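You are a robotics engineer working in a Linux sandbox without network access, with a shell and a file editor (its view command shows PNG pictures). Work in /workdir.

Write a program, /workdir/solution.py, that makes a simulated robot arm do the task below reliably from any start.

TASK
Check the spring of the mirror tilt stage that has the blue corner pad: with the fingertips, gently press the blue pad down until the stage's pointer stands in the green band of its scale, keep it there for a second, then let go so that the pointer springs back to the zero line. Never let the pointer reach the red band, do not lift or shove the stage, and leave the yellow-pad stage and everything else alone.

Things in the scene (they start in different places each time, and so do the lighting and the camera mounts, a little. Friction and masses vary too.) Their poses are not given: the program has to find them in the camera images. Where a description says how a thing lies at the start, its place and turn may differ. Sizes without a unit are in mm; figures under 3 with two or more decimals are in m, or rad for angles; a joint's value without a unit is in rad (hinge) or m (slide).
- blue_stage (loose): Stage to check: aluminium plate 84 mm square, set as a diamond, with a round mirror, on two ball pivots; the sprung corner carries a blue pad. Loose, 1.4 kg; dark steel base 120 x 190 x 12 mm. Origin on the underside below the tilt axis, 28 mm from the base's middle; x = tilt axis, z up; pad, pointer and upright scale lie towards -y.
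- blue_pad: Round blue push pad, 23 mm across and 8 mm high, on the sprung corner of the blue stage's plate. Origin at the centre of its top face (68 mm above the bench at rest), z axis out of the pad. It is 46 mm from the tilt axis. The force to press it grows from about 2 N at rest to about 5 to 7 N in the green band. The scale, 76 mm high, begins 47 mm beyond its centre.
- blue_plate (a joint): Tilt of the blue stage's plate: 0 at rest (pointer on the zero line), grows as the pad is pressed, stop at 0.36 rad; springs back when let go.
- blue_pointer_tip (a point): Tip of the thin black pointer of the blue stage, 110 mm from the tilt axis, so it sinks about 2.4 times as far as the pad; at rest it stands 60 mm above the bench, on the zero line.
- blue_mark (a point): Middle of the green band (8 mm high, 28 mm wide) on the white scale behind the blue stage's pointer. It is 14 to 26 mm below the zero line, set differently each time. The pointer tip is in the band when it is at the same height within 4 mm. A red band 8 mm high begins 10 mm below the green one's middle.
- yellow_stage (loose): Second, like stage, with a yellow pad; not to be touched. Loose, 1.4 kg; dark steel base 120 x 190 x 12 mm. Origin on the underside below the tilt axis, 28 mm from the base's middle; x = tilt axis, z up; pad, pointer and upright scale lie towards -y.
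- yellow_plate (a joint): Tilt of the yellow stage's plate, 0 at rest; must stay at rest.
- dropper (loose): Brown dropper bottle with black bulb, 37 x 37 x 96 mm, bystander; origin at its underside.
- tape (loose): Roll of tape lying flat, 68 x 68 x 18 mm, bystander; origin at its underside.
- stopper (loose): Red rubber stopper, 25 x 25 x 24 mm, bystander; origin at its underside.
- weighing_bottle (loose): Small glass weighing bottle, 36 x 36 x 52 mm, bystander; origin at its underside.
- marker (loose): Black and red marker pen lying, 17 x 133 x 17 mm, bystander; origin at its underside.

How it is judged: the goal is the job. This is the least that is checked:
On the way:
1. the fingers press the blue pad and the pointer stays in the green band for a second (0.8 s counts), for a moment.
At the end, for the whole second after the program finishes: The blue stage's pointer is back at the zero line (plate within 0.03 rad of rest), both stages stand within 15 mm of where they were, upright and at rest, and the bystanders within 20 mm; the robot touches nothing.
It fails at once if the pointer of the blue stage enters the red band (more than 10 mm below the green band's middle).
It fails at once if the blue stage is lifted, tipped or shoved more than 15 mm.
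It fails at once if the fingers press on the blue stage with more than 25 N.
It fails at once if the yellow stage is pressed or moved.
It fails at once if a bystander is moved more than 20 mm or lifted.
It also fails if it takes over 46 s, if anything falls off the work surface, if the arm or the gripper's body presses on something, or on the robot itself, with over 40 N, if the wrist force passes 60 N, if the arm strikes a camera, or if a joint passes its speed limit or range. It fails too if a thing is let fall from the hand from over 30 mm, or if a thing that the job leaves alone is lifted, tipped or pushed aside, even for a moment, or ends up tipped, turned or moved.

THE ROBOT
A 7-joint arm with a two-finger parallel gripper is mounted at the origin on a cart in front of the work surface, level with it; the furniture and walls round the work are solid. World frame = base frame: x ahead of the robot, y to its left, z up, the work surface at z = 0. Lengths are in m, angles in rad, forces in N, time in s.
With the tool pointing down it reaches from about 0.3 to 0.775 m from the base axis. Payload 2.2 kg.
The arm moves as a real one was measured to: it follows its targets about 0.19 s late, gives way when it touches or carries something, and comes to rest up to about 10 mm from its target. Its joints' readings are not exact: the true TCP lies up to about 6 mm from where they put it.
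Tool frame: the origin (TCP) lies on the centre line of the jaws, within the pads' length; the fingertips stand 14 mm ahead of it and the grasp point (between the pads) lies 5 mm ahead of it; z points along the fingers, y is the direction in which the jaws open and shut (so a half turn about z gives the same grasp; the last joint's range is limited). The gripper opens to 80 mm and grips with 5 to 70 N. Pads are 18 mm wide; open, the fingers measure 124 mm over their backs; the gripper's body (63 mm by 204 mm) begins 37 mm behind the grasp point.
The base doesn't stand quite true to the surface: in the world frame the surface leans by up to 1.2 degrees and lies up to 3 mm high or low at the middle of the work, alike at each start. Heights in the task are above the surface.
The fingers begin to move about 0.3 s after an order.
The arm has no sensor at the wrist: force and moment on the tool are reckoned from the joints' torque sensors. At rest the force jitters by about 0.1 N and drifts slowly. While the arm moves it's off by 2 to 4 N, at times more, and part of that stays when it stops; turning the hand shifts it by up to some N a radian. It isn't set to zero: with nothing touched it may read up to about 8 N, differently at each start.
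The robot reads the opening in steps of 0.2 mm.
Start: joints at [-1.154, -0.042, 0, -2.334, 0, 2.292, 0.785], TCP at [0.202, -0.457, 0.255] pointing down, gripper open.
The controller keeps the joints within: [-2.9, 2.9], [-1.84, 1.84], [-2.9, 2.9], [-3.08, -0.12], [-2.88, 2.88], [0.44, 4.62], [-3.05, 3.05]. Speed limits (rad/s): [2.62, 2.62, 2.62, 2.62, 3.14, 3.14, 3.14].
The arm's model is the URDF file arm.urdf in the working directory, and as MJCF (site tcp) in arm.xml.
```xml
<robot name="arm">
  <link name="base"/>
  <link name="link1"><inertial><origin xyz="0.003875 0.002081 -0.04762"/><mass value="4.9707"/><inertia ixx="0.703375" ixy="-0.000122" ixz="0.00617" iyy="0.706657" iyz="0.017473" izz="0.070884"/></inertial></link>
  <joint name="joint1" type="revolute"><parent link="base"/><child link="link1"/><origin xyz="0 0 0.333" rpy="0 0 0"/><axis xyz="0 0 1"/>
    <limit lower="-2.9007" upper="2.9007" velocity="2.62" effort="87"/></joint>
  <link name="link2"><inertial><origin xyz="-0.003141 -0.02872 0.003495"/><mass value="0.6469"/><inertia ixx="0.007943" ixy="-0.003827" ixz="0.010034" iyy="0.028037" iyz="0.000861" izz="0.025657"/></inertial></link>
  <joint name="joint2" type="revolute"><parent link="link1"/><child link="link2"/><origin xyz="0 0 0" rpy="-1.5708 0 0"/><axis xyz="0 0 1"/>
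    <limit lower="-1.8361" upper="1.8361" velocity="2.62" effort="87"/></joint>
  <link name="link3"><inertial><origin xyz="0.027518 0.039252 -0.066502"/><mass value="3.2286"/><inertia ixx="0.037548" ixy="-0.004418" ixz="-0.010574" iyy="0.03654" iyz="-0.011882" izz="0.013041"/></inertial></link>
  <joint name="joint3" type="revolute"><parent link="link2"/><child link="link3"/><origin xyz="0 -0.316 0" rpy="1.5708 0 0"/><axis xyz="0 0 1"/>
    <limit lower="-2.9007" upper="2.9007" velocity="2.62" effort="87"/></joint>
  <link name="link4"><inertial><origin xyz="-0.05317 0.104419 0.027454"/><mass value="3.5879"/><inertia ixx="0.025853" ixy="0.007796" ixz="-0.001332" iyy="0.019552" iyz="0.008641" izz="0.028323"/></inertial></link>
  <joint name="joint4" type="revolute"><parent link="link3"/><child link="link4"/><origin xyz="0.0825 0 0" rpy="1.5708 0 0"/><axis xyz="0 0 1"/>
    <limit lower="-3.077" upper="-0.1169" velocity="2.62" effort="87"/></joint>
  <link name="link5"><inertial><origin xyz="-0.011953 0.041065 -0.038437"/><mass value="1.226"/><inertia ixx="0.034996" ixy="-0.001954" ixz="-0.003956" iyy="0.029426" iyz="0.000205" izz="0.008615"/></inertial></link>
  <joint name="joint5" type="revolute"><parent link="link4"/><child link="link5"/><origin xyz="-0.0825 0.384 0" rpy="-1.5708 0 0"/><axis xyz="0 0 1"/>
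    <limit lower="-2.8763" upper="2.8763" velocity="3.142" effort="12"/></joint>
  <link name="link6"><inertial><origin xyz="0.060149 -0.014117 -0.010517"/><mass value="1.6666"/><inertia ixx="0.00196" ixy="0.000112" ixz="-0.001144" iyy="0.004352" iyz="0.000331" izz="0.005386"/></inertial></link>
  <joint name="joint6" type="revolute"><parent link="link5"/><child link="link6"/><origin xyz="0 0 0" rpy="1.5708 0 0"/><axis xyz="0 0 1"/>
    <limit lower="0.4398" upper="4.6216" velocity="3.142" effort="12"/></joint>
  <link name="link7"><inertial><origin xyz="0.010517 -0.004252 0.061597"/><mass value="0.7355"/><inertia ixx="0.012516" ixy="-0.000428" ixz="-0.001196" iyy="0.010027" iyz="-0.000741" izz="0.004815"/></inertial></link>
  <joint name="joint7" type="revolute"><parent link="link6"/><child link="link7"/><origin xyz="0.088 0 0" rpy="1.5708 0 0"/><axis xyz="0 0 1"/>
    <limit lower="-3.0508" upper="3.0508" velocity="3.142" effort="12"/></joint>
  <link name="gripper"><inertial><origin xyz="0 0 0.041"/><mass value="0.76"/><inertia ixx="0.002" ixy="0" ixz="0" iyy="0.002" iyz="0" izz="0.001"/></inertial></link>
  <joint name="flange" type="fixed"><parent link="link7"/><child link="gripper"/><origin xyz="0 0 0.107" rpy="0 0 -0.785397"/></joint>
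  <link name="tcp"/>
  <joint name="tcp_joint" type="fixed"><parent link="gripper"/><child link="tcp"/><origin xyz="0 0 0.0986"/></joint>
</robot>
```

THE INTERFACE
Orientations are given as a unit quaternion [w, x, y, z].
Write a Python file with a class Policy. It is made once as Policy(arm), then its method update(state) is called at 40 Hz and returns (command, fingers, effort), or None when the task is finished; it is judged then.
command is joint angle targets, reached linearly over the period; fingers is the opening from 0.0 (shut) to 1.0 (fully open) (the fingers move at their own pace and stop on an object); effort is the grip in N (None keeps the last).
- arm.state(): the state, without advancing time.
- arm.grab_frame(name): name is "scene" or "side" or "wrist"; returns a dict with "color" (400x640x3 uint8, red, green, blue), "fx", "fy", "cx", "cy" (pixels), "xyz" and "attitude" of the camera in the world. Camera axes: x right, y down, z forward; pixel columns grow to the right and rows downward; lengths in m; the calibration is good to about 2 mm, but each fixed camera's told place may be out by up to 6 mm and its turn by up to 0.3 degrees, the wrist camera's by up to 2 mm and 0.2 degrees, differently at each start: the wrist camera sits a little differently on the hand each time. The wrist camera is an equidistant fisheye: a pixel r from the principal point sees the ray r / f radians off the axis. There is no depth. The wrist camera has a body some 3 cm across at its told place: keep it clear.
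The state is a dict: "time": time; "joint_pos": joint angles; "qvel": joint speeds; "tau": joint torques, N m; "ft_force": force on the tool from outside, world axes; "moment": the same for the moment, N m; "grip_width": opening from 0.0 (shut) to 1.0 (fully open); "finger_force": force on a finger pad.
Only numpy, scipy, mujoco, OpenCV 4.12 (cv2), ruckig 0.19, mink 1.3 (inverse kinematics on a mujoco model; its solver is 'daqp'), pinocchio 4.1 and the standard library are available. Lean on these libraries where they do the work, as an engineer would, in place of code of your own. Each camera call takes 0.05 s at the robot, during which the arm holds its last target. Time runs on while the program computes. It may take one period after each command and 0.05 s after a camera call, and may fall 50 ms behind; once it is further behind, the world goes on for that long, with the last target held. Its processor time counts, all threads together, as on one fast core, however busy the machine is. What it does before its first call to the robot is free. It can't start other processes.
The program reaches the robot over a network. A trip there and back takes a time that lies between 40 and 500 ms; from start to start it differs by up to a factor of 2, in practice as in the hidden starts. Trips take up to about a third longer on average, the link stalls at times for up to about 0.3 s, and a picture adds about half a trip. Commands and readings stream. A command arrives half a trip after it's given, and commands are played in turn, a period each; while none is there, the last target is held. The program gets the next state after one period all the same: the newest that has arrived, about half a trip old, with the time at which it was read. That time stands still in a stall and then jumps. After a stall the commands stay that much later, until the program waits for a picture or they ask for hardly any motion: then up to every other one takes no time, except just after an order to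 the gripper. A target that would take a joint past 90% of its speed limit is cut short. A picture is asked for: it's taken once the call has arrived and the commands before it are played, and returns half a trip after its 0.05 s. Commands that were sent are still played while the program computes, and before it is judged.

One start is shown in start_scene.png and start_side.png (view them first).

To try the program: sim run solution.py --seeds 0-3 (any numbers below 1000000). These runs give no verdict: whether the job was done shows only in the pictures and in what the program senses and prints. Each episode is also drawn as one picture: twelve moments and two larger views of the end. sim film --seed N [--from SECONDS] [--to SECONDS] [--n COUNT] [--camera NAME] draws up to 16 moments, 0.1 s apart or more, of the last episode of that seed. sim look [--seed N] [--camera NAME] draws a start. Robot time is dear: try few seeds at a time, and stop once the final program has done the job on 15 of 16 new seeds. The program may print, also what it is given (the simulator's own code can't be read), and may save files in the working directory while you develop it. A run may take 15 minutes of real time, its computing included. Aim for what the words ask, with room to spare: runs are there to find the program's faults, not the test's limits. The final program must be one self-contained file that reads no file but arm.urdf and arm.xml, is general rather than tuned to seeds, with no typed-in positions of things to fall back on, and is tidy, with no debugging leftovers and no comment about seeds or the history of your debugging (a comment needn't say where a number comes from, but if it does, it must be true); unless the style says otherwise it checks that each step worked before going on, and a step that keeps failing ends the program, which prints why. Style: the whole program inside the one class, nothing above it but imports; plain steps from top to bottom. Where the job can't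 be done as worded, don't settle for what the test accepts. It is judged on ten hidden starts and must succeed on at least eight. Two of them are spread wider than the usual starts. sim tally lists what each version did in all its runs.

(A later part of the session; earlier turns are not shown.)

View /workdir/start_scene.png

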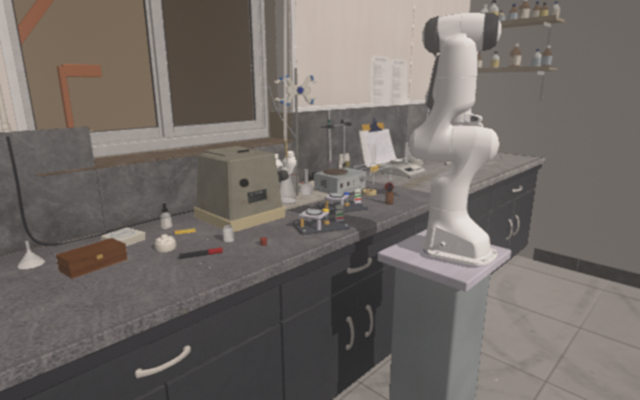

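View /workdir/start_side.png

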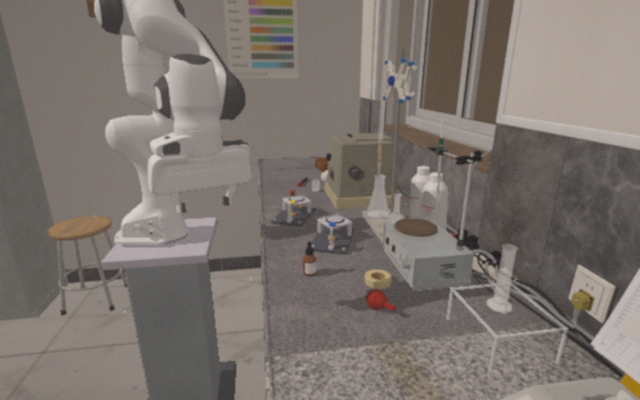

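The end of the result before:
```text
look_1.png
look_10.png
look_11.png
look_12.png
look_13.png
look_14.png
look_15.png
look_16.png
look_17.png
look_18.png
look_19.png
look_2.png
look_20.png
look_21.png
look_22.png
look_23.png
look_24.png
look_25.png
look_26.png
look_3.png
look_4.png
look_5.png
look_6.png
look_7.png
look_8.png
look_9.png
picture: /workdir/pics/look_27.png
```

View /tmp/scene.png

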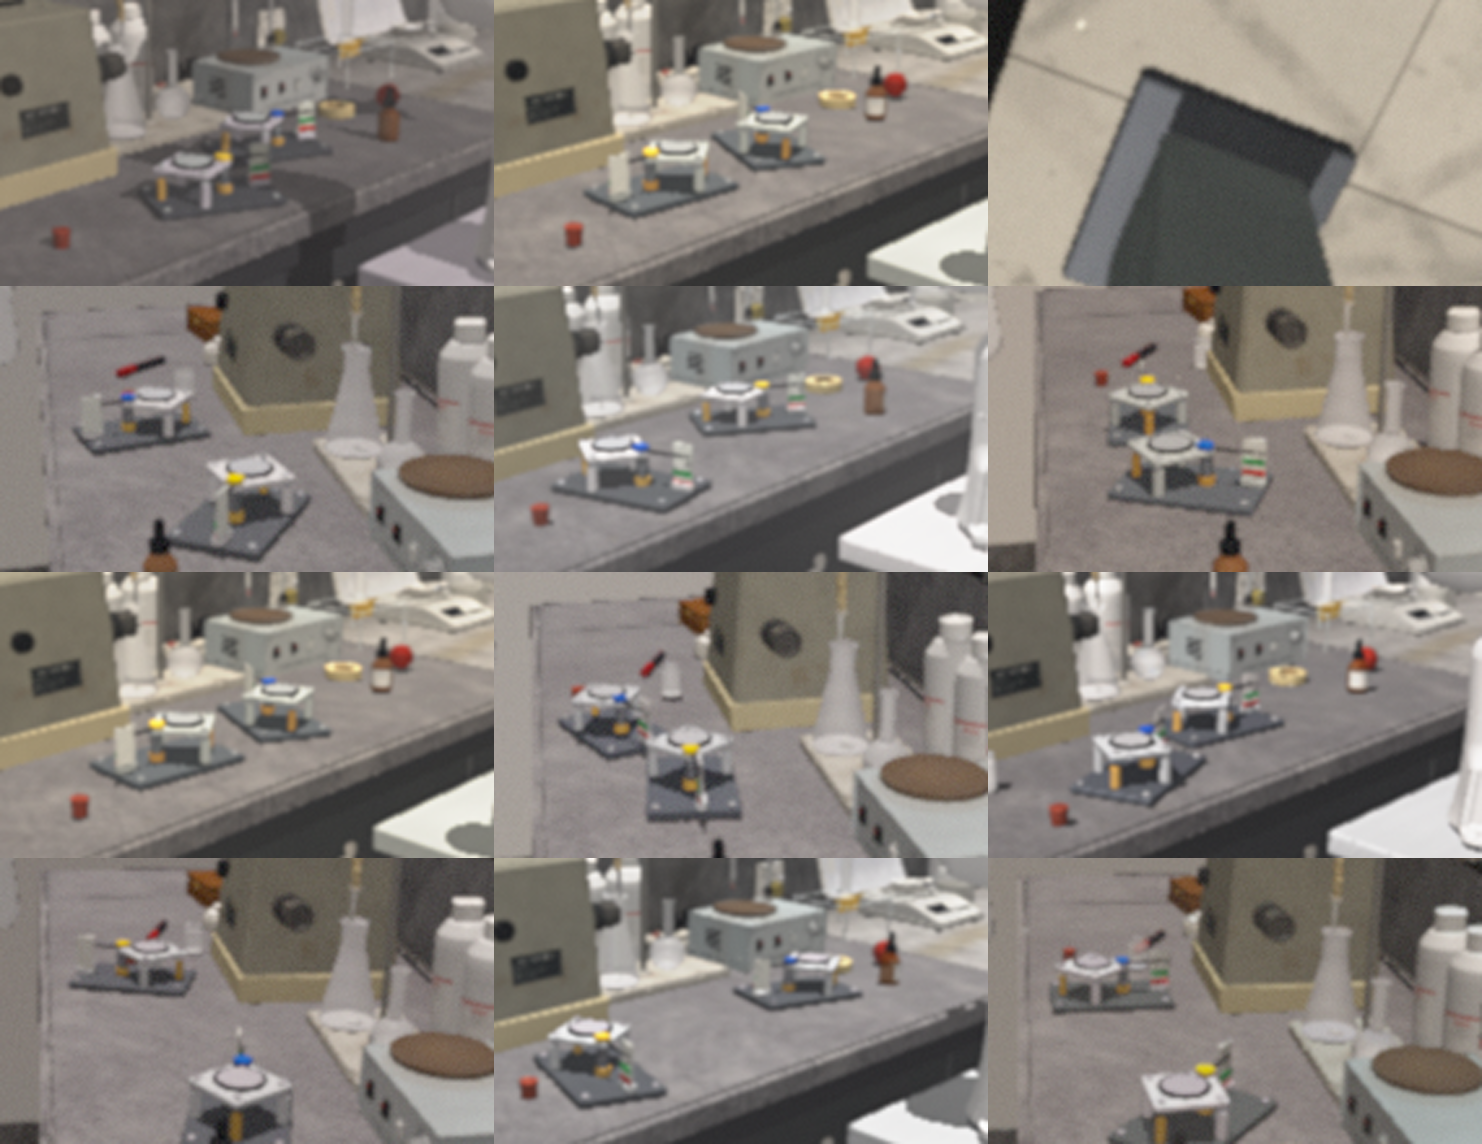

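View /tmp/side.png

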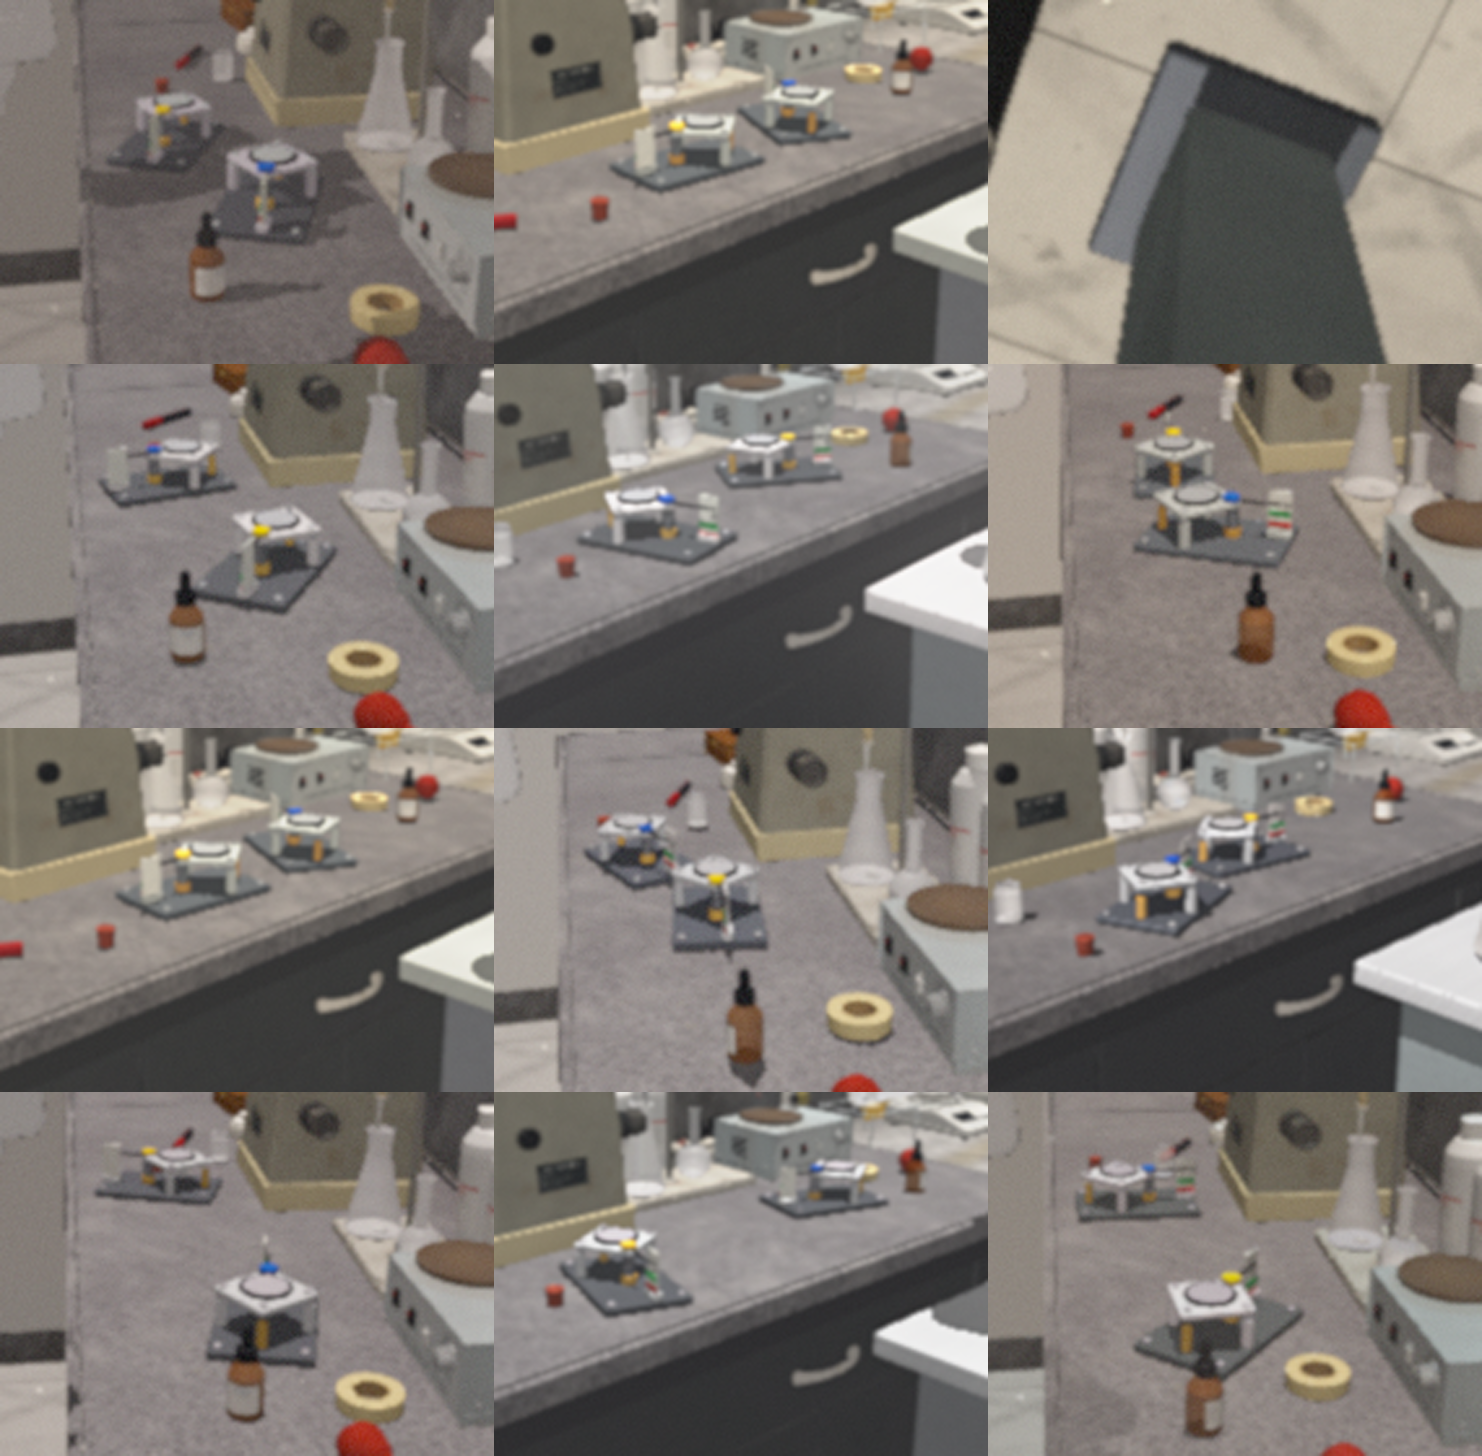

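```bash
cd /workdir; mkdir -p dev; cat > dev/explore1.py <<'E'
import numpy as np, mujoco, pickle, time
from scipy.spatial.transform import Rotation as Rot
class Policy:
    def __init__(s, arm):
        s.arm=arm; s.m=mujoco.MjModel.from_xml_path('arm.xml'); s.d=mujoco.MjData(s.m); s.g=s.run(); s.log=[]; s.fr=[]; s.fing=0.
    def fk(s,q):
        s.d.qpos[:]=q; mujoco.mj_kinematics(s.m,s.d); mujoco.mj_comPos(s.m,s.d); return s.d.site_xpos[0].copy(), s.d.site_xmat[0].reshape(3,3).copy()
    def ik(s,p,R,q):
        q=q.copy()
        for i in range(100):
            pp,RR=s.fk(q); e=np.r_[p-pp,Rot.from_matrix(R@RR.T).as_rotvec()]
            J=np.zeros((6,7)); mujoco.mj_jacSite(s.m,s.d,J[:3],J[3:],0); J[:,2]=0
            q+=0.5*J.T@np.linalg.solve(J@J.T+1e-4*np.eye(6),e)
        return q
    def update(s,st):
        s.st=st
        try: next(s.g)
        except StopIteration: return None
        s.log.append((dict(st),s.q.copy()))
        return s.q,s.fing,20
    def go(s,q,T):
        q0=s.q.copy(); n=int(T*40)
        for i in range(1,n+1):
            u=i/n; s.q=q0+(q-q0)*(10*u**3-15*u**4+6*u**5); yield
    def wait(s,T):
        for i in range(int(T*40)): yield
    def snap(s,n):
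        t=s.st['time']; f=s.arm.grab_frame(n); st=s.arm.state(); s.fr.append((n,f,st)); print(n,t,st['time'],{k:v for k,v in f.items() if k!='color'}); return f
    def run(s):
        s.q=np.array(s.st['joint_pos']); print(s.st)
        for n in ('scene','side','wrist'): f=s.snap(n)
        p,R=s.fk(s.q); print(p,R); print('mount',R.T@(f['xyz']-p), R.T@Rot.from_quat(np.roll(f['attitude'],-1)).as_matrix())
        R0=np.diag([1.,-1,-1])
        q=s.ik(np.array([.42,0,.30]),R0,np.array([0,0,0,-2.3,0,2.3,.785])); print(q)
        yield from s.go(q,2); yield from s.wait(1); s.snap('wrist')
        q=s.ik(np.array([.42,0,.22]),R0,q)
        yield from s.go(q,1); yield from s.wait(1); s.snap('wrist')
        pickle.dump((s.fr,s.log),open('dev/e1.pkl','wb'))
E
sim run dev/explore1.py --seeds 0; python -c "
import pickle,cv2,numpy as np
fr,log=pickle.load(open('dev/e1.pkl','rb'))
cv2.imwrite('/tmp/a.png',cv2.resize(np.vstack([f[1]['color'][...,::-1] for f in fr[3:]]),None,fx=2,fy=2,interpolation=cv2.INTER_CUBIC))"
```

View /tmp/a.png

```text
seed 0: ran (7.26 s)
  peaks (forces smoothed over 0.04 s; joint_speed as a share of its limit): {'wrist_N': 1.32, 'joint_speed': 0.41}
  printed:
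    {'time': 0.0, 'joint_pos': array([-1.15410713e+00, -4.28576367e-02,  1.01151633e-03, -2.33353337e+00,
           -1.24673953e-07,  2.29237280e+00,  7.85421364e-01]), 'qvel': array([-8.00528710e-04, -7.44817077e-05, -4.15882222e-04, -2.81703897e-04,
           -1.56313188e-04,  2.09743367e-03,  6.62537237e-04]), 'tau': array([ -2.39509643, -29.13567559,  -2.38738191,  23.28583515,
             0.20731112,   3.11025955,   0.20835855]), 'ft_force': array([ 2.42517149,  2.83907086, -4.63920981]), 'moment': array([ 0.44759031, -0.19434715,  0.11385303]), 'finger_force': 0.0, 'grip_width': 0.9991552795031056}
    scene 0.0 0.1333 {'fx': 408.320000369821, 'fy': 408.320000369821, 'cx': 315.62736500409466, 'cy': 196.50370857255726, 'xyz': array([-0.57392531,  1.13572078,  0.48392592]), 'attitude': array([ 0.24053557, -0.28466878,  0.74199011, -0.55727641])}
    side 0.0 0.3583 {'fx': 366.8764767108743, 'fy': 366.8764767108743, 'cx': 318.0508431073489, 'cy': 202.18480275149423, 'xyz': array([ 0.31869745, -1.1959401 ,  0.47948979]), 'attitude': array([-0.58415935,  0.80692482, -0.07235934,  0.04893171])}
    wrist 0.0 0.5333 {'fx': 309.70691628693146, 'fy': 309.70691628693146, 'cx': 322.06502278497163, 'cy': 200.75077518478568, 'xyz': array([ 0.23474576, -0.53270102,  0.33443514]), 'attitude': array([-0.03915396, -0.20326939,  0.960717  ,  0.18485499])}
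    [ 0.2029716  -0.45733195  0.25565577] [[ 4.05636642e-01 -9.14034181e-01  6.55434557e-04]
     [-9.14032841e-01 -4.05637170e-01 -1.56578401e-03]
     [ 1.69704872e-03  3.60506573e-05 -9.99998559e-01]]
    mount [ 0.08191227  0.00153267 -0.07864042] [[-6.48422329e-04 -9.27959869e-01 -3.72679568e-01]
     [ 9.99999789e-01 -6.18884251e-04 -1.98890549e-04]
     [-4.60830675e-05 -3.72679619e-01  9.27960074e-01]]
    [-7.70966517e-06 -3.47045339e-01  0.00000000e+00 -2.52856126e+00
     -8.43277606e-06  2.18151592e+00  7.85396625e-01]
    wrist 3.5417 3.75 {'fx': 309.70691628693146, 'fy': 309.70691628693146, 'cx': 322.06502278497163, 'cy': 200.75077518478568, 'xyz': array([ 0.51003524, -0.00201253,  0.37878343]), 'attitude': array([-0.13253161, -0.69176811,  0.69785004,  0.12999066])}
    wrist 5.75 5.9167 {'fx': 309.70691628693146, 'fy': 309.70691628693146, 'cx': 322.06502278497163, 'cy': 200.75077518478568, 'xyz': array([ 0.50350918, -0.00210133,  0.30022173]), 'attitude': array([-0.14013358, -0.69045065,  0.69597803,  0.13876261])}
seed 0 drawn, picture: /workdir/pics/film_1_0.png
1 run
```

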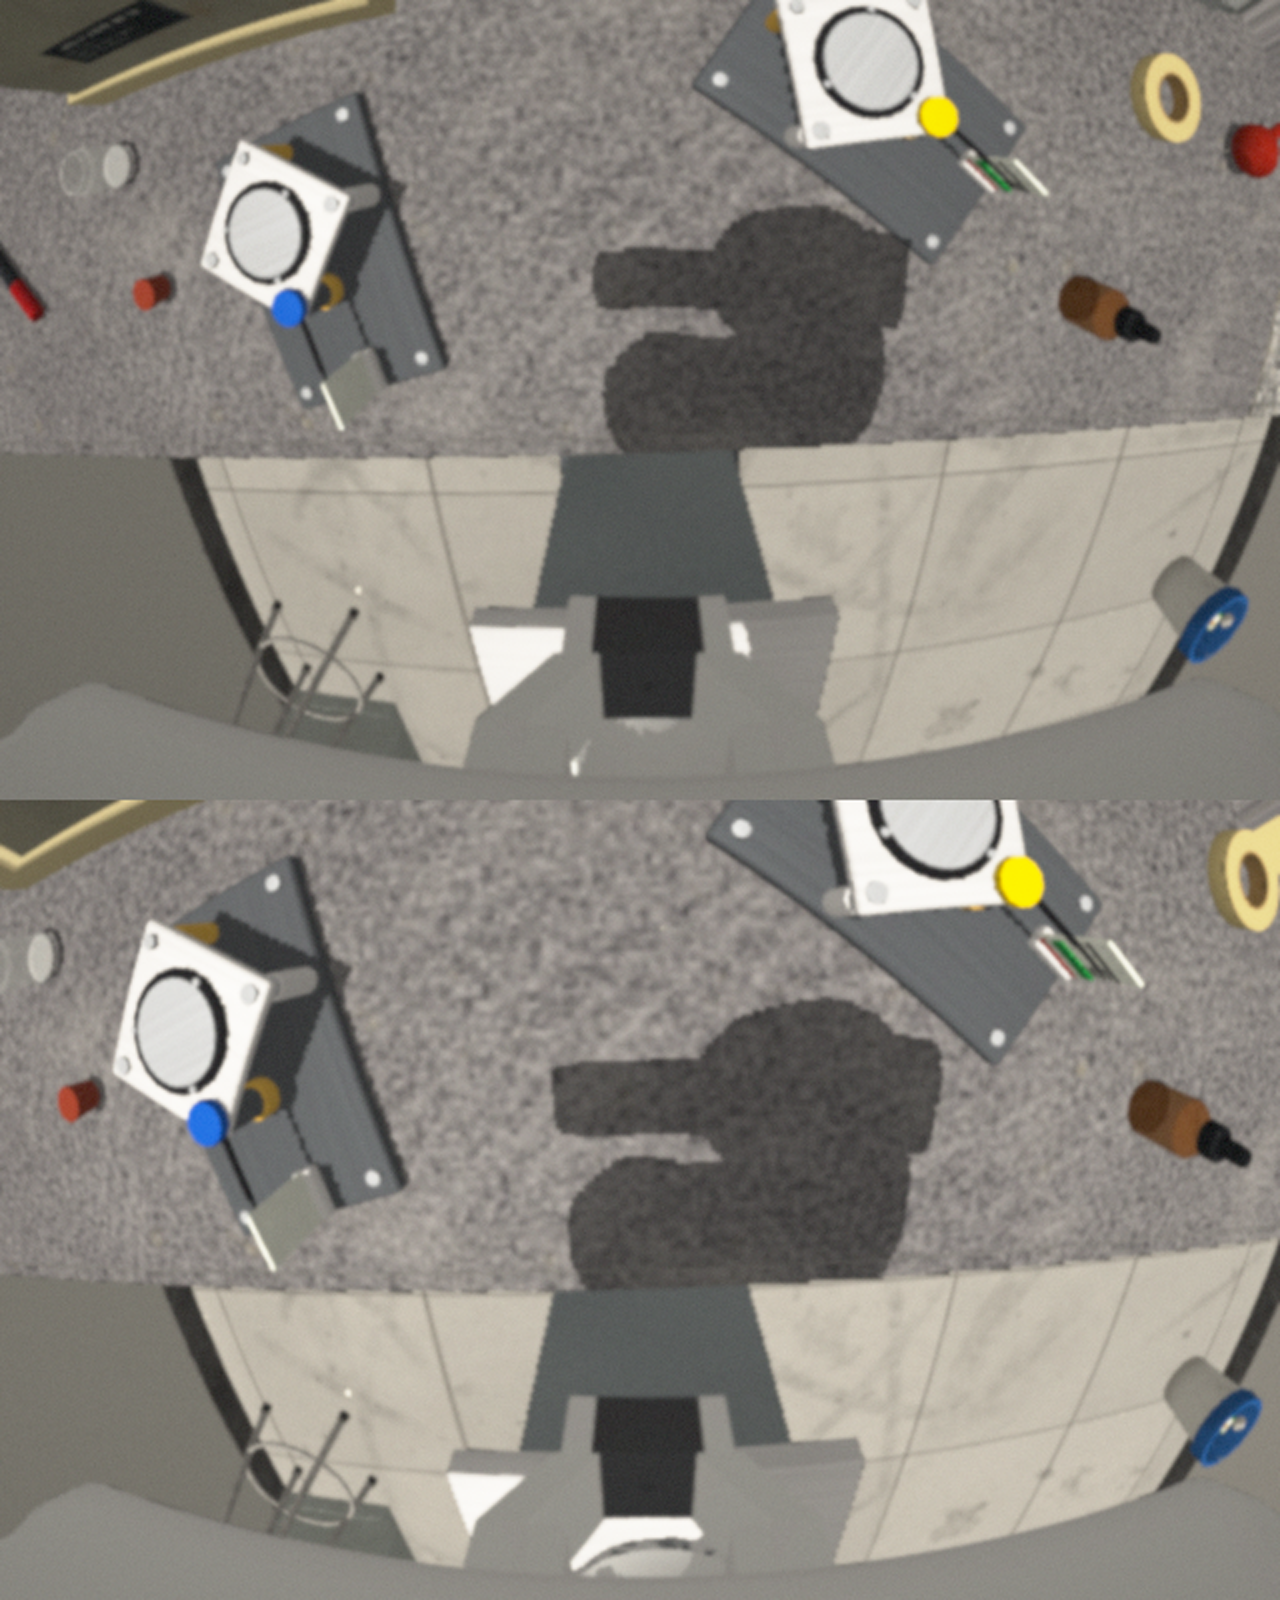

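```bash
cd /workdir; cat > dev/lib.py <<'E'
import numpy as np, mujoco, pickle, cv2
from scipy.spatial.transform import Rotation as Rot
m=mujoco.MjModel.from_xml_path('/workdir/arm.xml'); d=mujoco.MjData(m)
def fk(q):
    d.qpos[:]=q; mujoco.mj_kinematics(m,d); return d.site_xpos[0].copy(), d.site_xmat[0].reshape(3,3).copy()
def Rm(f): return Rot.from_quat(np.roll(f['attitude'],-1)).as_matrix()
def ray(f,u,v,fish=True):
    x=(u-f['cx'])/f['fx']; y=(v-f['cy'])/f['fy']
    if not fish: r=np.array([x,y,1]); return Rm(f)@r/np.linalg.norm(r)
    t=np.hypot(x,y); return Rm(f)@np.array([x*np.sin(t)/t,y*np.sin(t)/t,np.cos(t)])
def hit(f,u,v,z,fish=True):
    r=ray(f,u,v,fish); return f['xyz']+r*(z-f['xyz'][2])/r[2]
def proj(f,P):
    c=(P-f['xyz'])@Rm(f); r=np.hypot(c[...,0],c[...,1]); k=np.arctan2(r,c[...,2])/r
    return np.stack([f['cx']+f['fx']*k*c[...,0],f['cy']+f['fy']*k*c[...,1]],-1)
E
python -c "
import sys; sys.path.insert(0,'dev')
from lib import *
np.set_printoptions(precision=4,suppress=True,linewidth=170)
fr,log=pickle.load(open('dev/e1.pkl','rb'))
for st,q in log[70::5]: print(round(st['time'],2),(st['joint_pos']-q)*1000//1,(fk(st['joint_pos'])[0]-fk(q)[0])*1000,st['ft_force'])
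for n,f,st in fr[2:]:
    p,R=fk(st['joint_pos']); print(R.T@(f['xyz']-p),Rot.from_matrix(R.T@Rm(f)).as_rotvec())
f=fr[1][1]
for n,u,v in (('bal',332,206),('bal',325,192),('flask',378,217),('hot',412,290),('hot',385,255),('stand',400,225),('rod',460,255)): print(n,hit(f,u,v,0,False))
for f,p in ((fr[3][1],[(288,308),(939,116),(342,114),(421,358),(306,393)]),(fr[4][1],[(207,323),(1020,82),(272,83),(373,379)])):
  for i,(u,v) in enumerate(p): print(hit(f,u/2,v/2,.068 if i<2 else .013))
import matplotlib
"
```

View /workdir/pics/film_1_0.png

```text
2.29 [-157.   80.   24.   60.    0.   23.    6.] [ 19.2067 -59.405   -5.3005] [-2.8176  2.8227 -5.3344]
2.42 [-92.  57.  24.  44.   0.  18.   6.] [ 16.7063 -29.9827  -2.9776] [-2.8665  1.9797 -4.8551]
2.54 [-50.  40.  24.  32.   0.  15.   6.] [ 13.2492 -11.3277  -1.525 ] [-3.4351  2.3994 -5.3486]
2.67 [-25.  29.  23.  24.   0.  13.   6.] [10.5099 -1.037  -0.6267] [-3.118   2.2004 -5.7543]
2.79 [-17.  25.  21.  20.   0.  13.   6.] [ 9.208   1.3822 -0.3711] [-3.3027  1.2772 -5.8768]
2.92 [-16.  24.  18.  19.   0.  13.   6.] [ 8.8666  0.4931 -0.4823] [-2.4763  1.1028 -5.7338]
3.05 [-16.  24.  16.  18.   0.  13.   6.] [ 8.8053 -0.2269 -0.5608] [-1.4565  1.6758 -6.0415]
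3.17 [-16.  24.  16.  18.   0.  13.   6.] [ 8.8106 -0.3051 -0.5521] [-1.3993  1.7543 -6.2381]
3.3 [-16.  24.  16.  18.  -1.  13.   6.] [ 8.8011 -0.32   -0.5622] [-1.3297  1.701  -6.0674]
3.4 [-16.  24.  16.  18.  -1.  13.   6.] [ 8.8047 -0.3188 -0.5581] [-1.4476  1.6549 -5.9887]
3.54 [-16.  24.  16.  18.   0.  13.   6.] [ 8.8109 -0.3045 -0.5328] [-1.5906  1.7643 -5.9755]
3.88 [-16.  20.  16.  21.   0.   7.   6.] [ 8.5553 -0.3119  1.6213] [-1.6005  1.6541 -6.1097]
3.98 [-16.   5.  16.  31.   0. -18.   6.] [ 7.696  -0.2899 10.1886] [-1.6088  1.7853 -5.9509]
4.12 [-16. -21.  16.  48.   0. -62.   6.] [ 6.21   -0.3068 24.6518] [-1.34    1.5326 -5.5019]
4.25 [ -16.  -53.   16.   62.    0. -117.    6.] [ 3.23   -0.3321 39.7018] [-0.8293  0.9912 -4.0651]
4.37 [ -16.  -79.   16.   68.    0. -151.    6.] [ 1.624  -0.3529 49.3933] [-4.2847  0.6153 -5.4936]
4.5 [ -16.  -79.   16.   57.    0. -138.    6.] [ 1.9675 -0.36   45.326 ] [-3.0595  0.2867 -4.2194]
4.62 [ -16.  -57.   16.   40.    0. -101.    6.] [ 1.796  -0.3573 31.8009] [-3.4613  0.8926 -4.9593]
4.74 [-16. -30.  16.  24.  -1. -62.   6.] [ 0.8907 -0.3339 16.8705] [-3.1258  0.6792 -6.5609]
4.87 [-16.  -8.  16.  15.   0. -37.   6.] [ 0.2118 -0.2999  6.4141] [-3.8329  0.3599 -6.0639]
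4.98 [-16.   0.  16.  14.   0. -30.   6.] [ 0.2904 -0.2894  3.023 ] [-3.7519  1.2544 -6.183 ]
5.12 [-16.   1.  16.  14.   0. -29.   6.] [ 0.3712 -0.2846  2.8002] [-4.0615  1.242  -5.5566]
5.23 [-16.   1.  16.  14.   0. -29.   6.] [ 0.4329 -0.2851  2.8304] [-4.0758  0.9974 -5.2996]
5.37 [-16.   1.  16.  14.   0. -29.   6.] [ 0.4279 -0.2707  2.8204] [-3.9073  1.0542 -5.4249]
5.49 [-16.   1.  16.  14.   0. -29.   6.] [ 0.4405 -0.2785  2.8273] [-3.967   0.9578 -5.3876]
5.62 [-16.   1.  16.  14.   0. -29.   6.] [ 0.4285 -0.2757  2.82  ] [-4.109   1.0205 -5.3813]
[ 0.0819  0.0015 -0.0786] [-0.2996 -0.2997  1.5506]
[ 0.0819  0.0015 -0.0786] [-0.2996 -0.2997  1.5506]
[ 0.0819  0.0015 -0.0786] [-0.2996 -0.2997  1.5506]
bal [0.6163 0.1793 0.    ]
bal [0.6264 0.3789 0.    ]
flask [0.7573 0.023  0.    ]
hot [ 0.6741 -0.4719  0.    ]
hot [ 0.6749 -0.2809  0.    ]
stand [ 0.8068 -0.0678  0.    ]
rod [ 0.8877 -0.3209  0.    ]
[0.4477 0.2007 0.068 ]
[ 0.5476 -0.1586  0.068 ]
[0.5589 0.182  0.013 ]
[0.3982 0.1408 0.013 ]
[0.3754 0.2336 0.013 ]
[0.4473 0.1999 0.068 ]
[ 0.5466 -0.1571  0.068 ]
[0.5583 0.1836 0.013 ]
[0.3972 0.1409 0.013 ]
Traceback (most recent call last):
  File "<string>", line 13, in <module>
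    import matplotlib
ModuleNotFoundError: No module named 'matplotlib'
```

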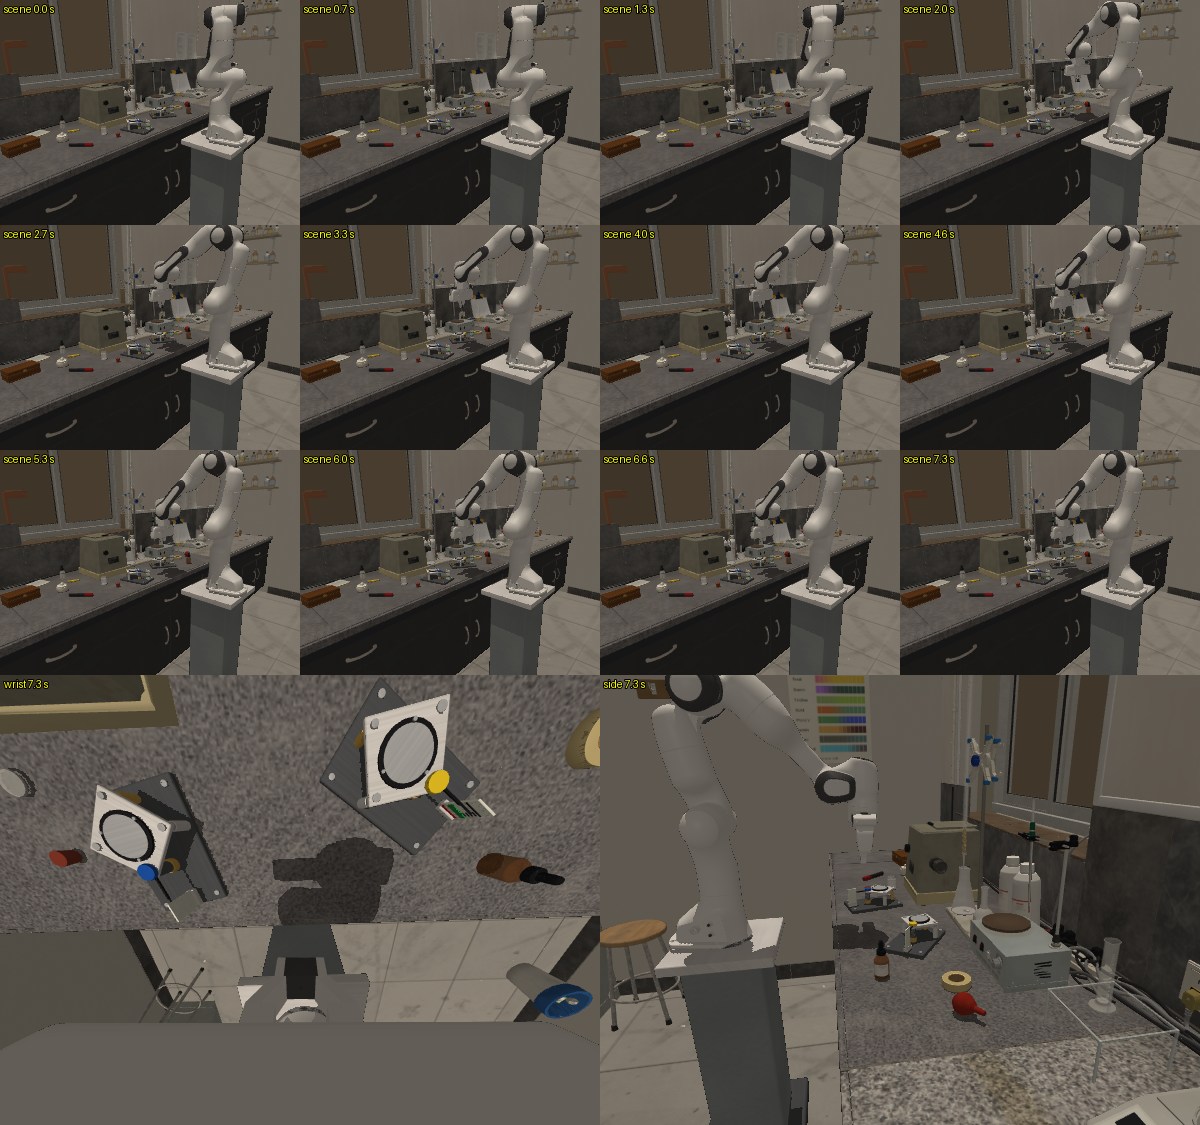

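```bash
cd /workdir; cat > dev/rect.py <<'E'
import sys; sys.path.insert(0,'dev')
from lib import *
fr,log=pickle.load(open('dev/e1.pkl','rb'))
f=fr[4][1]; pad=np.array([0.4473,0.1999,0.06]); ey=np.array([0.5583-.3972,.1836-.1409,0]); ey/=np.linalg.norm(ey); ex=np.array([ey[1],-ey[0],0])
X,Y=np.meshgrid(np.arange(-80,80,.2),np.arange(80,-140,-.2))
out=[]
for z in (.060,.013):
    P=pad+ey*.046+X[...,None]*ex/1e3+Y[...,None]*ey/1e3; P[...,2]=z
    uv=proj(f,P).astype('f4'); im=cv2.remap(f['color'],uv,None,cv2.INTER_CUBIC)[...,::-1].copy()
    im[::50,::5]=(0,0,255); im[::5,::50]=(0,0,255); out.append(im)
cv2.imwrite('/tmp/a.png',np.hstack(out))
hsv=cv2.cvtColor(f['color'],cv2.COLOR_RGB2HSV); print(hsv[161,103],f['color'][161,103])
E
python dev/rect.py
```

View /tmp/a.png

```text
[107 218 228] [ 33 116 228]
```

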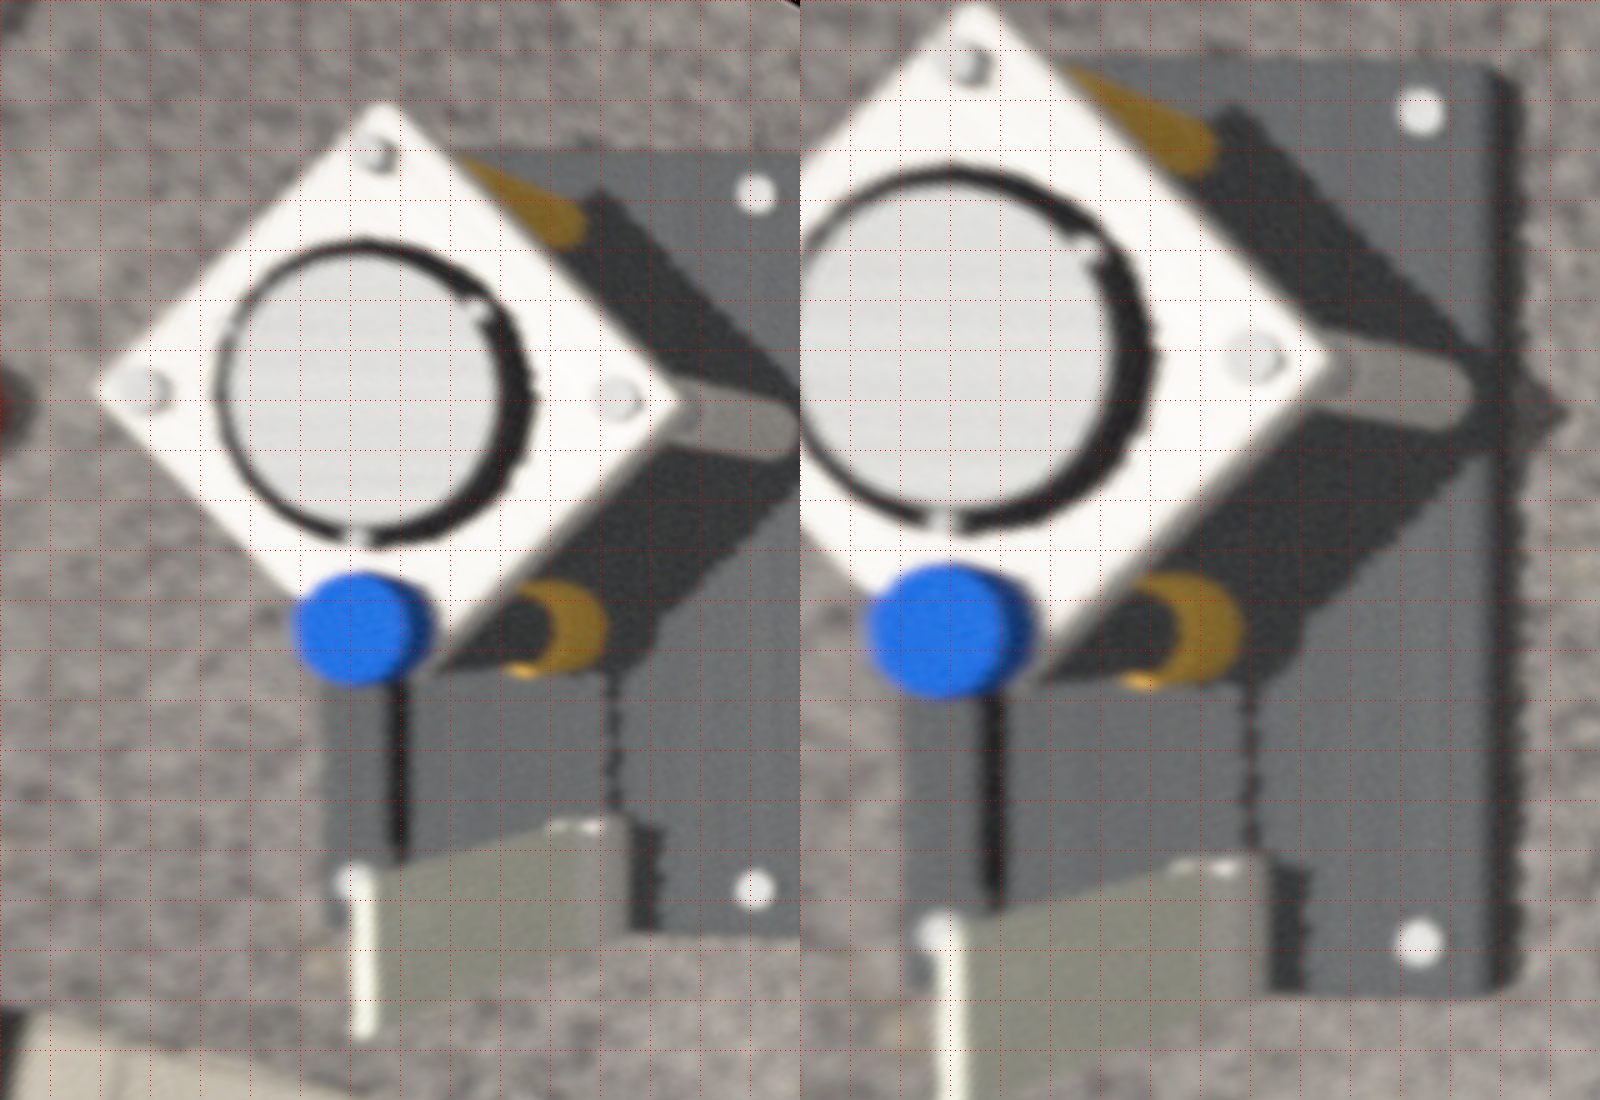

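```bash
cd /workdir; cat > dev/explore2.py <<'E'
import numpy as np, mujoco, pickle, time, cv2
from scipy.spatial.transform import Rotation as Rot
def Rm(f): return Rot.from_quat(np.roll(f['attitude'],-1)).as_matrix()
def ray(f,u,v):
    x=(u-f['cx'])/f['fx']; y=(v-f['cy'])/f['fy']
    t=np.hypot(x,y); return Rm(f)@np.array([x*np.sin(t)/t,y*np.sin(t)/t,np.cos(t)])
def hit(f,u,v,z):
    r=ray(f,u,v); return f['xyz']+r*(z-f['xyz'][2])/r[2]
def proj(f,P):
    c=(P-f['xyz'])@Rm(f); r=np.hypot(c[...,0],c[...,1]); k=np.arctan2(r,c[...,2])/r
    return np.stack([f['cx']+f['fx']*k*c[...,0],f['cy']+f['fy']*k*c[...,1]],-1)
def Rz(a): return Rot.from_euler('z',a).as_matrix()
def find(f):
    hsv=cv2.cvtColor(f['color'],cv2.COLOR_RGB2HSV); g=f['color'].mean(2).astype('f4')
    n,l,st,c=cv2.connectedComponentsWithStats(cv2.inRange(hsv,(100,140,60),(125,255,255)))
    best=(-1,)
    for i in range(1,n):
        if st[i,4]<30: continue
        p=hit(f,*c[i],.065)
        a=np.linspace(0,2*np.pi,36,endpoint=False); ring=lambda r,z:np.c_[r*np.cos(a),.046+r*np.sin(a),0*a+z-.065]
        pts=np.vstack([ring(.029,.063),ring(.021,.065),ring(.038,.06)])
        for yaw in np.arange(-np.pi,np.pi,.02):
            v=cv2.remap(g,proj(f,p+pts@Rz(yaw).T)[None].astype('f4'),None,cv2.INTER_LINEAR)[0]
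            sc=v[36:].mean()-v[:36].mean()
            if sc>best[0]: best=(sc,p,yaw)
    print(best); return best[1:]
class Policy:
    def __init__(s, arm):
        s.arm=arm; s.m=mujoco.MjModel.from_xml_path('arm.xml'); s.d=mujoco.MjData(s.m); s.g=s.run(); s.log=[]; s.fr=[]; s.fing=0.
    def fk(s,q):
        s.d.qpos[:]=q; mujoco.mj_kinematics(s.m,s.d); mujoco.mj_comPos(s.m,s.d); return s.d.site_xpos[0].copy(), s.d.site_xmat[0].reshape(3,3).copy()
    def ik(s,p,R,q):
        q=q.copy()
        for i in range(20):
            pp,RR=s.fk(q); e=np.r_[p-pp,Rot.from_matrix(R@RR.T).as_rotvec()]
            J=np.zeros((6,7)); mujoco.mj_jacSite(s.m,s.d,J[:3],J[3:],0); J[:,2]=0
            q+=0.7*J.T@np.linalg.solve(J@J.T+1e-4*np.eye(6),e)
        return q
    def update(s,st):
        s.st=st
        try: next(s.g)
        except StopIteration: return None
        s.log.append((dict(st),s.q.copy()))
        return s.q,s.fing,20
    def go(s,q,T):
        q0=s.q.copy(); n=int(T*40)
        for i in range(1,n+1):
            u=i/n; s.q=q0+(q-q0)*(10*u**3-15*u**4+6*u**5); yield
    def wait(s,T):
        for i in range(int(T*40)): yield
    def snap(s,n='wrist'):
        f=s.arm.grab_frame(n); st=s.arm.state(); s.fr.append((n,f,st)); return f
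    def run(s):
        s.q=np.array(s.st['joint_pos'])
        R0=np.diag([1.,-1,-1])
        q=s.ik(np.array([.50,0,.32]),R0,np.array([0,0,0,-2.3,0,2.3,.785]))
        yield from s.go(q,2); yield from s.wait(.5); f=s.snap()
        p,yaw=find(f)
        R=Rz(yaw+np.pi)@R0
        q[0]=np.arctan2(p[1],p[0]); q[6]=(q[0]-yaw-np.pi+.785+np.pi)%(2*np.pi)-np.pi; print(q)
        if abs(q[6])>2.95 or p[0]>.56: print('skip'); pickle.dump((s.fr,s.log),open(f'dev/e2_{int(p[0]*1e4)}.pkl','wb')); return
        q=s.ik(np.r_[p[:2],.2],R,q); yield from s.go(q,2.5); yield from s.wait(.5); f=s.snap()
        p,yaw=find(f); R=Rz(yaw+np.pi)@R0
        q=s.ik(np.r_[p[:2],.135],R,q); yield from s.go(q,1); yield from s.wait(.5); f=s.snap()
        p,yaw=find(f)
        goal=np.r_[p[:2],.10]+Rz(yaw)@[0,-.005,0]; c=goal.copy()
        for k in range(3):
            q=s.ik(c,R,q); yield from s.go(q,.6); yield from s.wait(.5); f=s.snap()
            e=goal-s.fk(s.st['joint_pos'])[0]; print(e*1e3,s.st['ft_force']); 
            if k<2: c[:2]+=e[:2]
        f0=None
        for k in range(20):
            c[2]-=.002; q=s.ik(c,R,q); yield from s.go(q,.2); yield from s.wait(.35); f=s.snap()
            pm=s.fk(s.st['joint_pos'])[0]; print(k,s.st['time'],np.round(c*1e3,1),np.round(pm*1e3,1),np.round(s.st['ft_force'],1))
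            if k==2: f0=s.st['ft_force'][2]
            if f0 is not None and s.st['ft_force'][2]-f0>4.5: break
        c[2]+=.05; yield from s.go(s.ik(c,R,q),1.5); yield from s.wait(.3); s.snap()
        n=f'dev/e2_{int(p[0]*1e4)}.pkl'; print(n); pickle.dump((s.fr,s.log),open(n,'wb'))
E
sim run dev/explore2.py --seeds 0-1
```

```text
seed 0: ran (27.57 s, 0.05 s of it while the program computed)
  peaks (forces smoothed over 0.04 s; joint_speed as a share of its limit): {'wrist_N': 7.21, 'joint_speed': 0.41}
  printed:
    (np.float32(123.30444), array([0.4476877 , 0.19981782, 0.065     ]), np.float64(-1.3215926535897915))
    [ 4.19800307e-01 -1.26927352e-01  0.00000000e+00 -2.25021535e+00
     -8.56102587e-06  2.12328800e+00 -6.15199693e-01]
    (np.float32(146.52927), array([0.4533719 , 0.20605315, 0.065     ]), np.float64(-1.3415926535897915))
    (np.float32(138.7383), array([0.45312808, 0.20677354, 0.065     ]), np.float64(-1.3415926535897915))
    [-0.59022998  1.47724029 -2.53884066] [-0.9354082  -5.85892335 -4.87320934]
    [ 0.05262486  0.00649671 -2.55123488] [-0.86739063 -7.03168775 -4.90527457]
    [ 0.0356153   0.03788095 -2.55128661] [-0.82794119 -7.13874075 -4.77448982]
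    0 11.9167 [447.7 207.1  98. ] [448.4 205.7 102.6] [-0.1 -7.1 -5.1]
    1 12.675 [447.7 207.1  96. ] [448.4 205.7 101.4] [ 0.1 -6.1 -5.4]
    2 13.4083 [447.7 207.1  94. ] [448.3 205.7  99.4] [-2.1 -6.  -4.7]
    3 14.125 [447.7 207.1  92. ] [448.2 205.6  97.4] [-2.2 -4.8 -4.7]
    4 14.9083 [447.7 207.1  90. ] [448.  205.5  95.3] [-0.9 -6.1 -5.1]
    5 15.625 [447.7 207.1  88. ] [447.9 205.5  93.4] [-0.2 -6.3 -5.3]
    6 16.3667 [447.7 207.1  86. ] [447.7 205.4  91.3] [-2.  -5.9 -4.2]
    7 17.175 [447.7 207.1  84. ] [447.6 205.4  89.2] [-1.  -5.8 -4.3]
    8 17.9083 [447.7 207.1  82. ] [447.4 205.3  87.4] [-1.2 -5.1 -5.5]
    9 18.65 [447.7 207.1  80. ] [447.2 205.2  85.4] [-0.7 -5.3 -4.4]
    10 19.4 [447.7 207.1  78. ] [447.  205.2  83.4] [-1.9 -6.1 -6. ]
    11 20.1167 [447.7 207.1  76. ] [446.9 205.1  81.4] [-0.9 -4.1 -4.6]
    12 20.8417 [447.7 207.1  74. ] [446.8 205.1  80.1] [-1.9 -5.8 -1.5]
    13 21.5917 [447.7 207.1  72. ] [446.8 205.1  80.1] [-2.2 -5.5 -1.8]
    14 22.15 [447.7 207.1  70. ] [446.8 205.1  79.9] [-2.6 -5.5 -1.3]
    15 23.15 [447.7 207.1  68. ] [446.3 205.   78.4] [-3.1 -7.5 -0.3]
    16 23.8917 [447.7 207.1  66. ] [446.  204.9  77.3] [-4.  -7.9 -0.2]
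    dev/e2_4531.pkl
seed 1: ran (26.91 s)
  peaks (forces smoothed over 0.04 s; joint_speed as a share of its limit): {'wrist_N': 4.8, 'joint_speed': 0.44}
  printed:
    (np.float32(107.36248), array([ 0.53877336, -0.08012423,  0.065     ]), np.float64(1.1384073464102107))
    [-1.47633994e-01 -1.26927352e-01  0.00000000e+00 -2.25021535e+00
     -8.56102587e-06  2.12328800e+00  2.64055131e+00]
    (np.float32(94.984436), array([ 0.53685111, -0.0808379 ,  0.065     ]), np.float64(1.1584073464102111))
    (np.float32(93.240685), array([ 0.53619025, -0.08067161,  0.065     ]), np.float64(1.1584073464102111))
    [ 3.61587141 -3.66355007 -2.25280004] [-2.54795832 -3.50735351 -0.84533182]
    [ 0.06768676 -0.19996749 -4.20901175] [-2.32457662 -3.11190604 -0.48095877]
    [-0.038211   -0.16983578 -4.23586131] [-1.91839025 -3.13182108 -0.51007219]
    0 11.7083 [544.5 -86.5  98. ] [540.4 -82.4 102.4] [-1.8 -4.3 -1.6]
    1 12.4 [544.5 -86.5  96. ] [540.1 -82.4 100.6] [-2.2 -4.5 -0.7]
    2 13.1 [544.5 -86.5  94. ] [539.9 -82.4  98.6] [-1.9 -4.1 -0.1]
    3 13.7833 [544.5 -86.5  92. ] [540.  -82.4  96.6] [-1.5 -3.2 -1.7]
    4 14.4667 [544.5 -86.5  90. ] [540.  -82.4  94.7] [-2.9 -3.2 -2. ]
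    5 15.15 [544.5 -86.5  88. ] [540.  -82.4  92.7] [-3.1 -4.9 -0.7]
    6 15.8333 [544.5 -86.5  86. ] [540.1 -82.4  90.7] [-3.6 -3.6 -1.8]
    7 16.5333 [544.5 -86.5  84. ] [540.1 -82.4  88.7] [-3.3 -3.7 -1. ]
    8 17.2333 [544.5 -86.5  82. ] [540.1 -82.4  86.8] [-3.1 -2.5 -0.1]
    9 17.9333 [544.5 -86.5  80. ] [540.1 -82.4  84.8] [-2.7 -1.9  0.2]
    10 18.6167 [544.5 -86.5  78. ] [540.1 -82.4  82.8] [-2.7 -3.5 -0.8]
    11 19.3167 [544.5 -86.5  76. ] [540.2 -82.4  81.1] [-2.2 -4.4  0.6]
    12 20.0 [544.5 -86.5  74. ] [540.2 -82.4  81. ] [-2.2 -4.8  0.5]
    13 20.6917 [544.5 -86.5  72. ] [540.5 -82.5  79.8] [-1.8 -6.3  2.2]
    14 21.3833 [544.5 -86.5  70. ] [540.8 -82.7  78.7] [-1.9 -5.1  2.3]
    15 22.075 [544.5 -86.5  68. ] [540.9 -82.7  78.2] [-2.7 -4.9  2.7]
    16 22.7583 [544.5 -86.5  66. ] [541.2 -82.9  77.2] [-2.8 -3.8  3.8]
    17 23.475 [544.5 -86.5  64. ] [541.5 -83.   76.2] [-2.4 -3.6  4.5]
    dev/e2_5361.pkl
seed 0 drawn, picture: /workdir/pics/film_3_0.png
seed 1 drawn, picture: /workdir/pics/film_3_1.png
2 run
```

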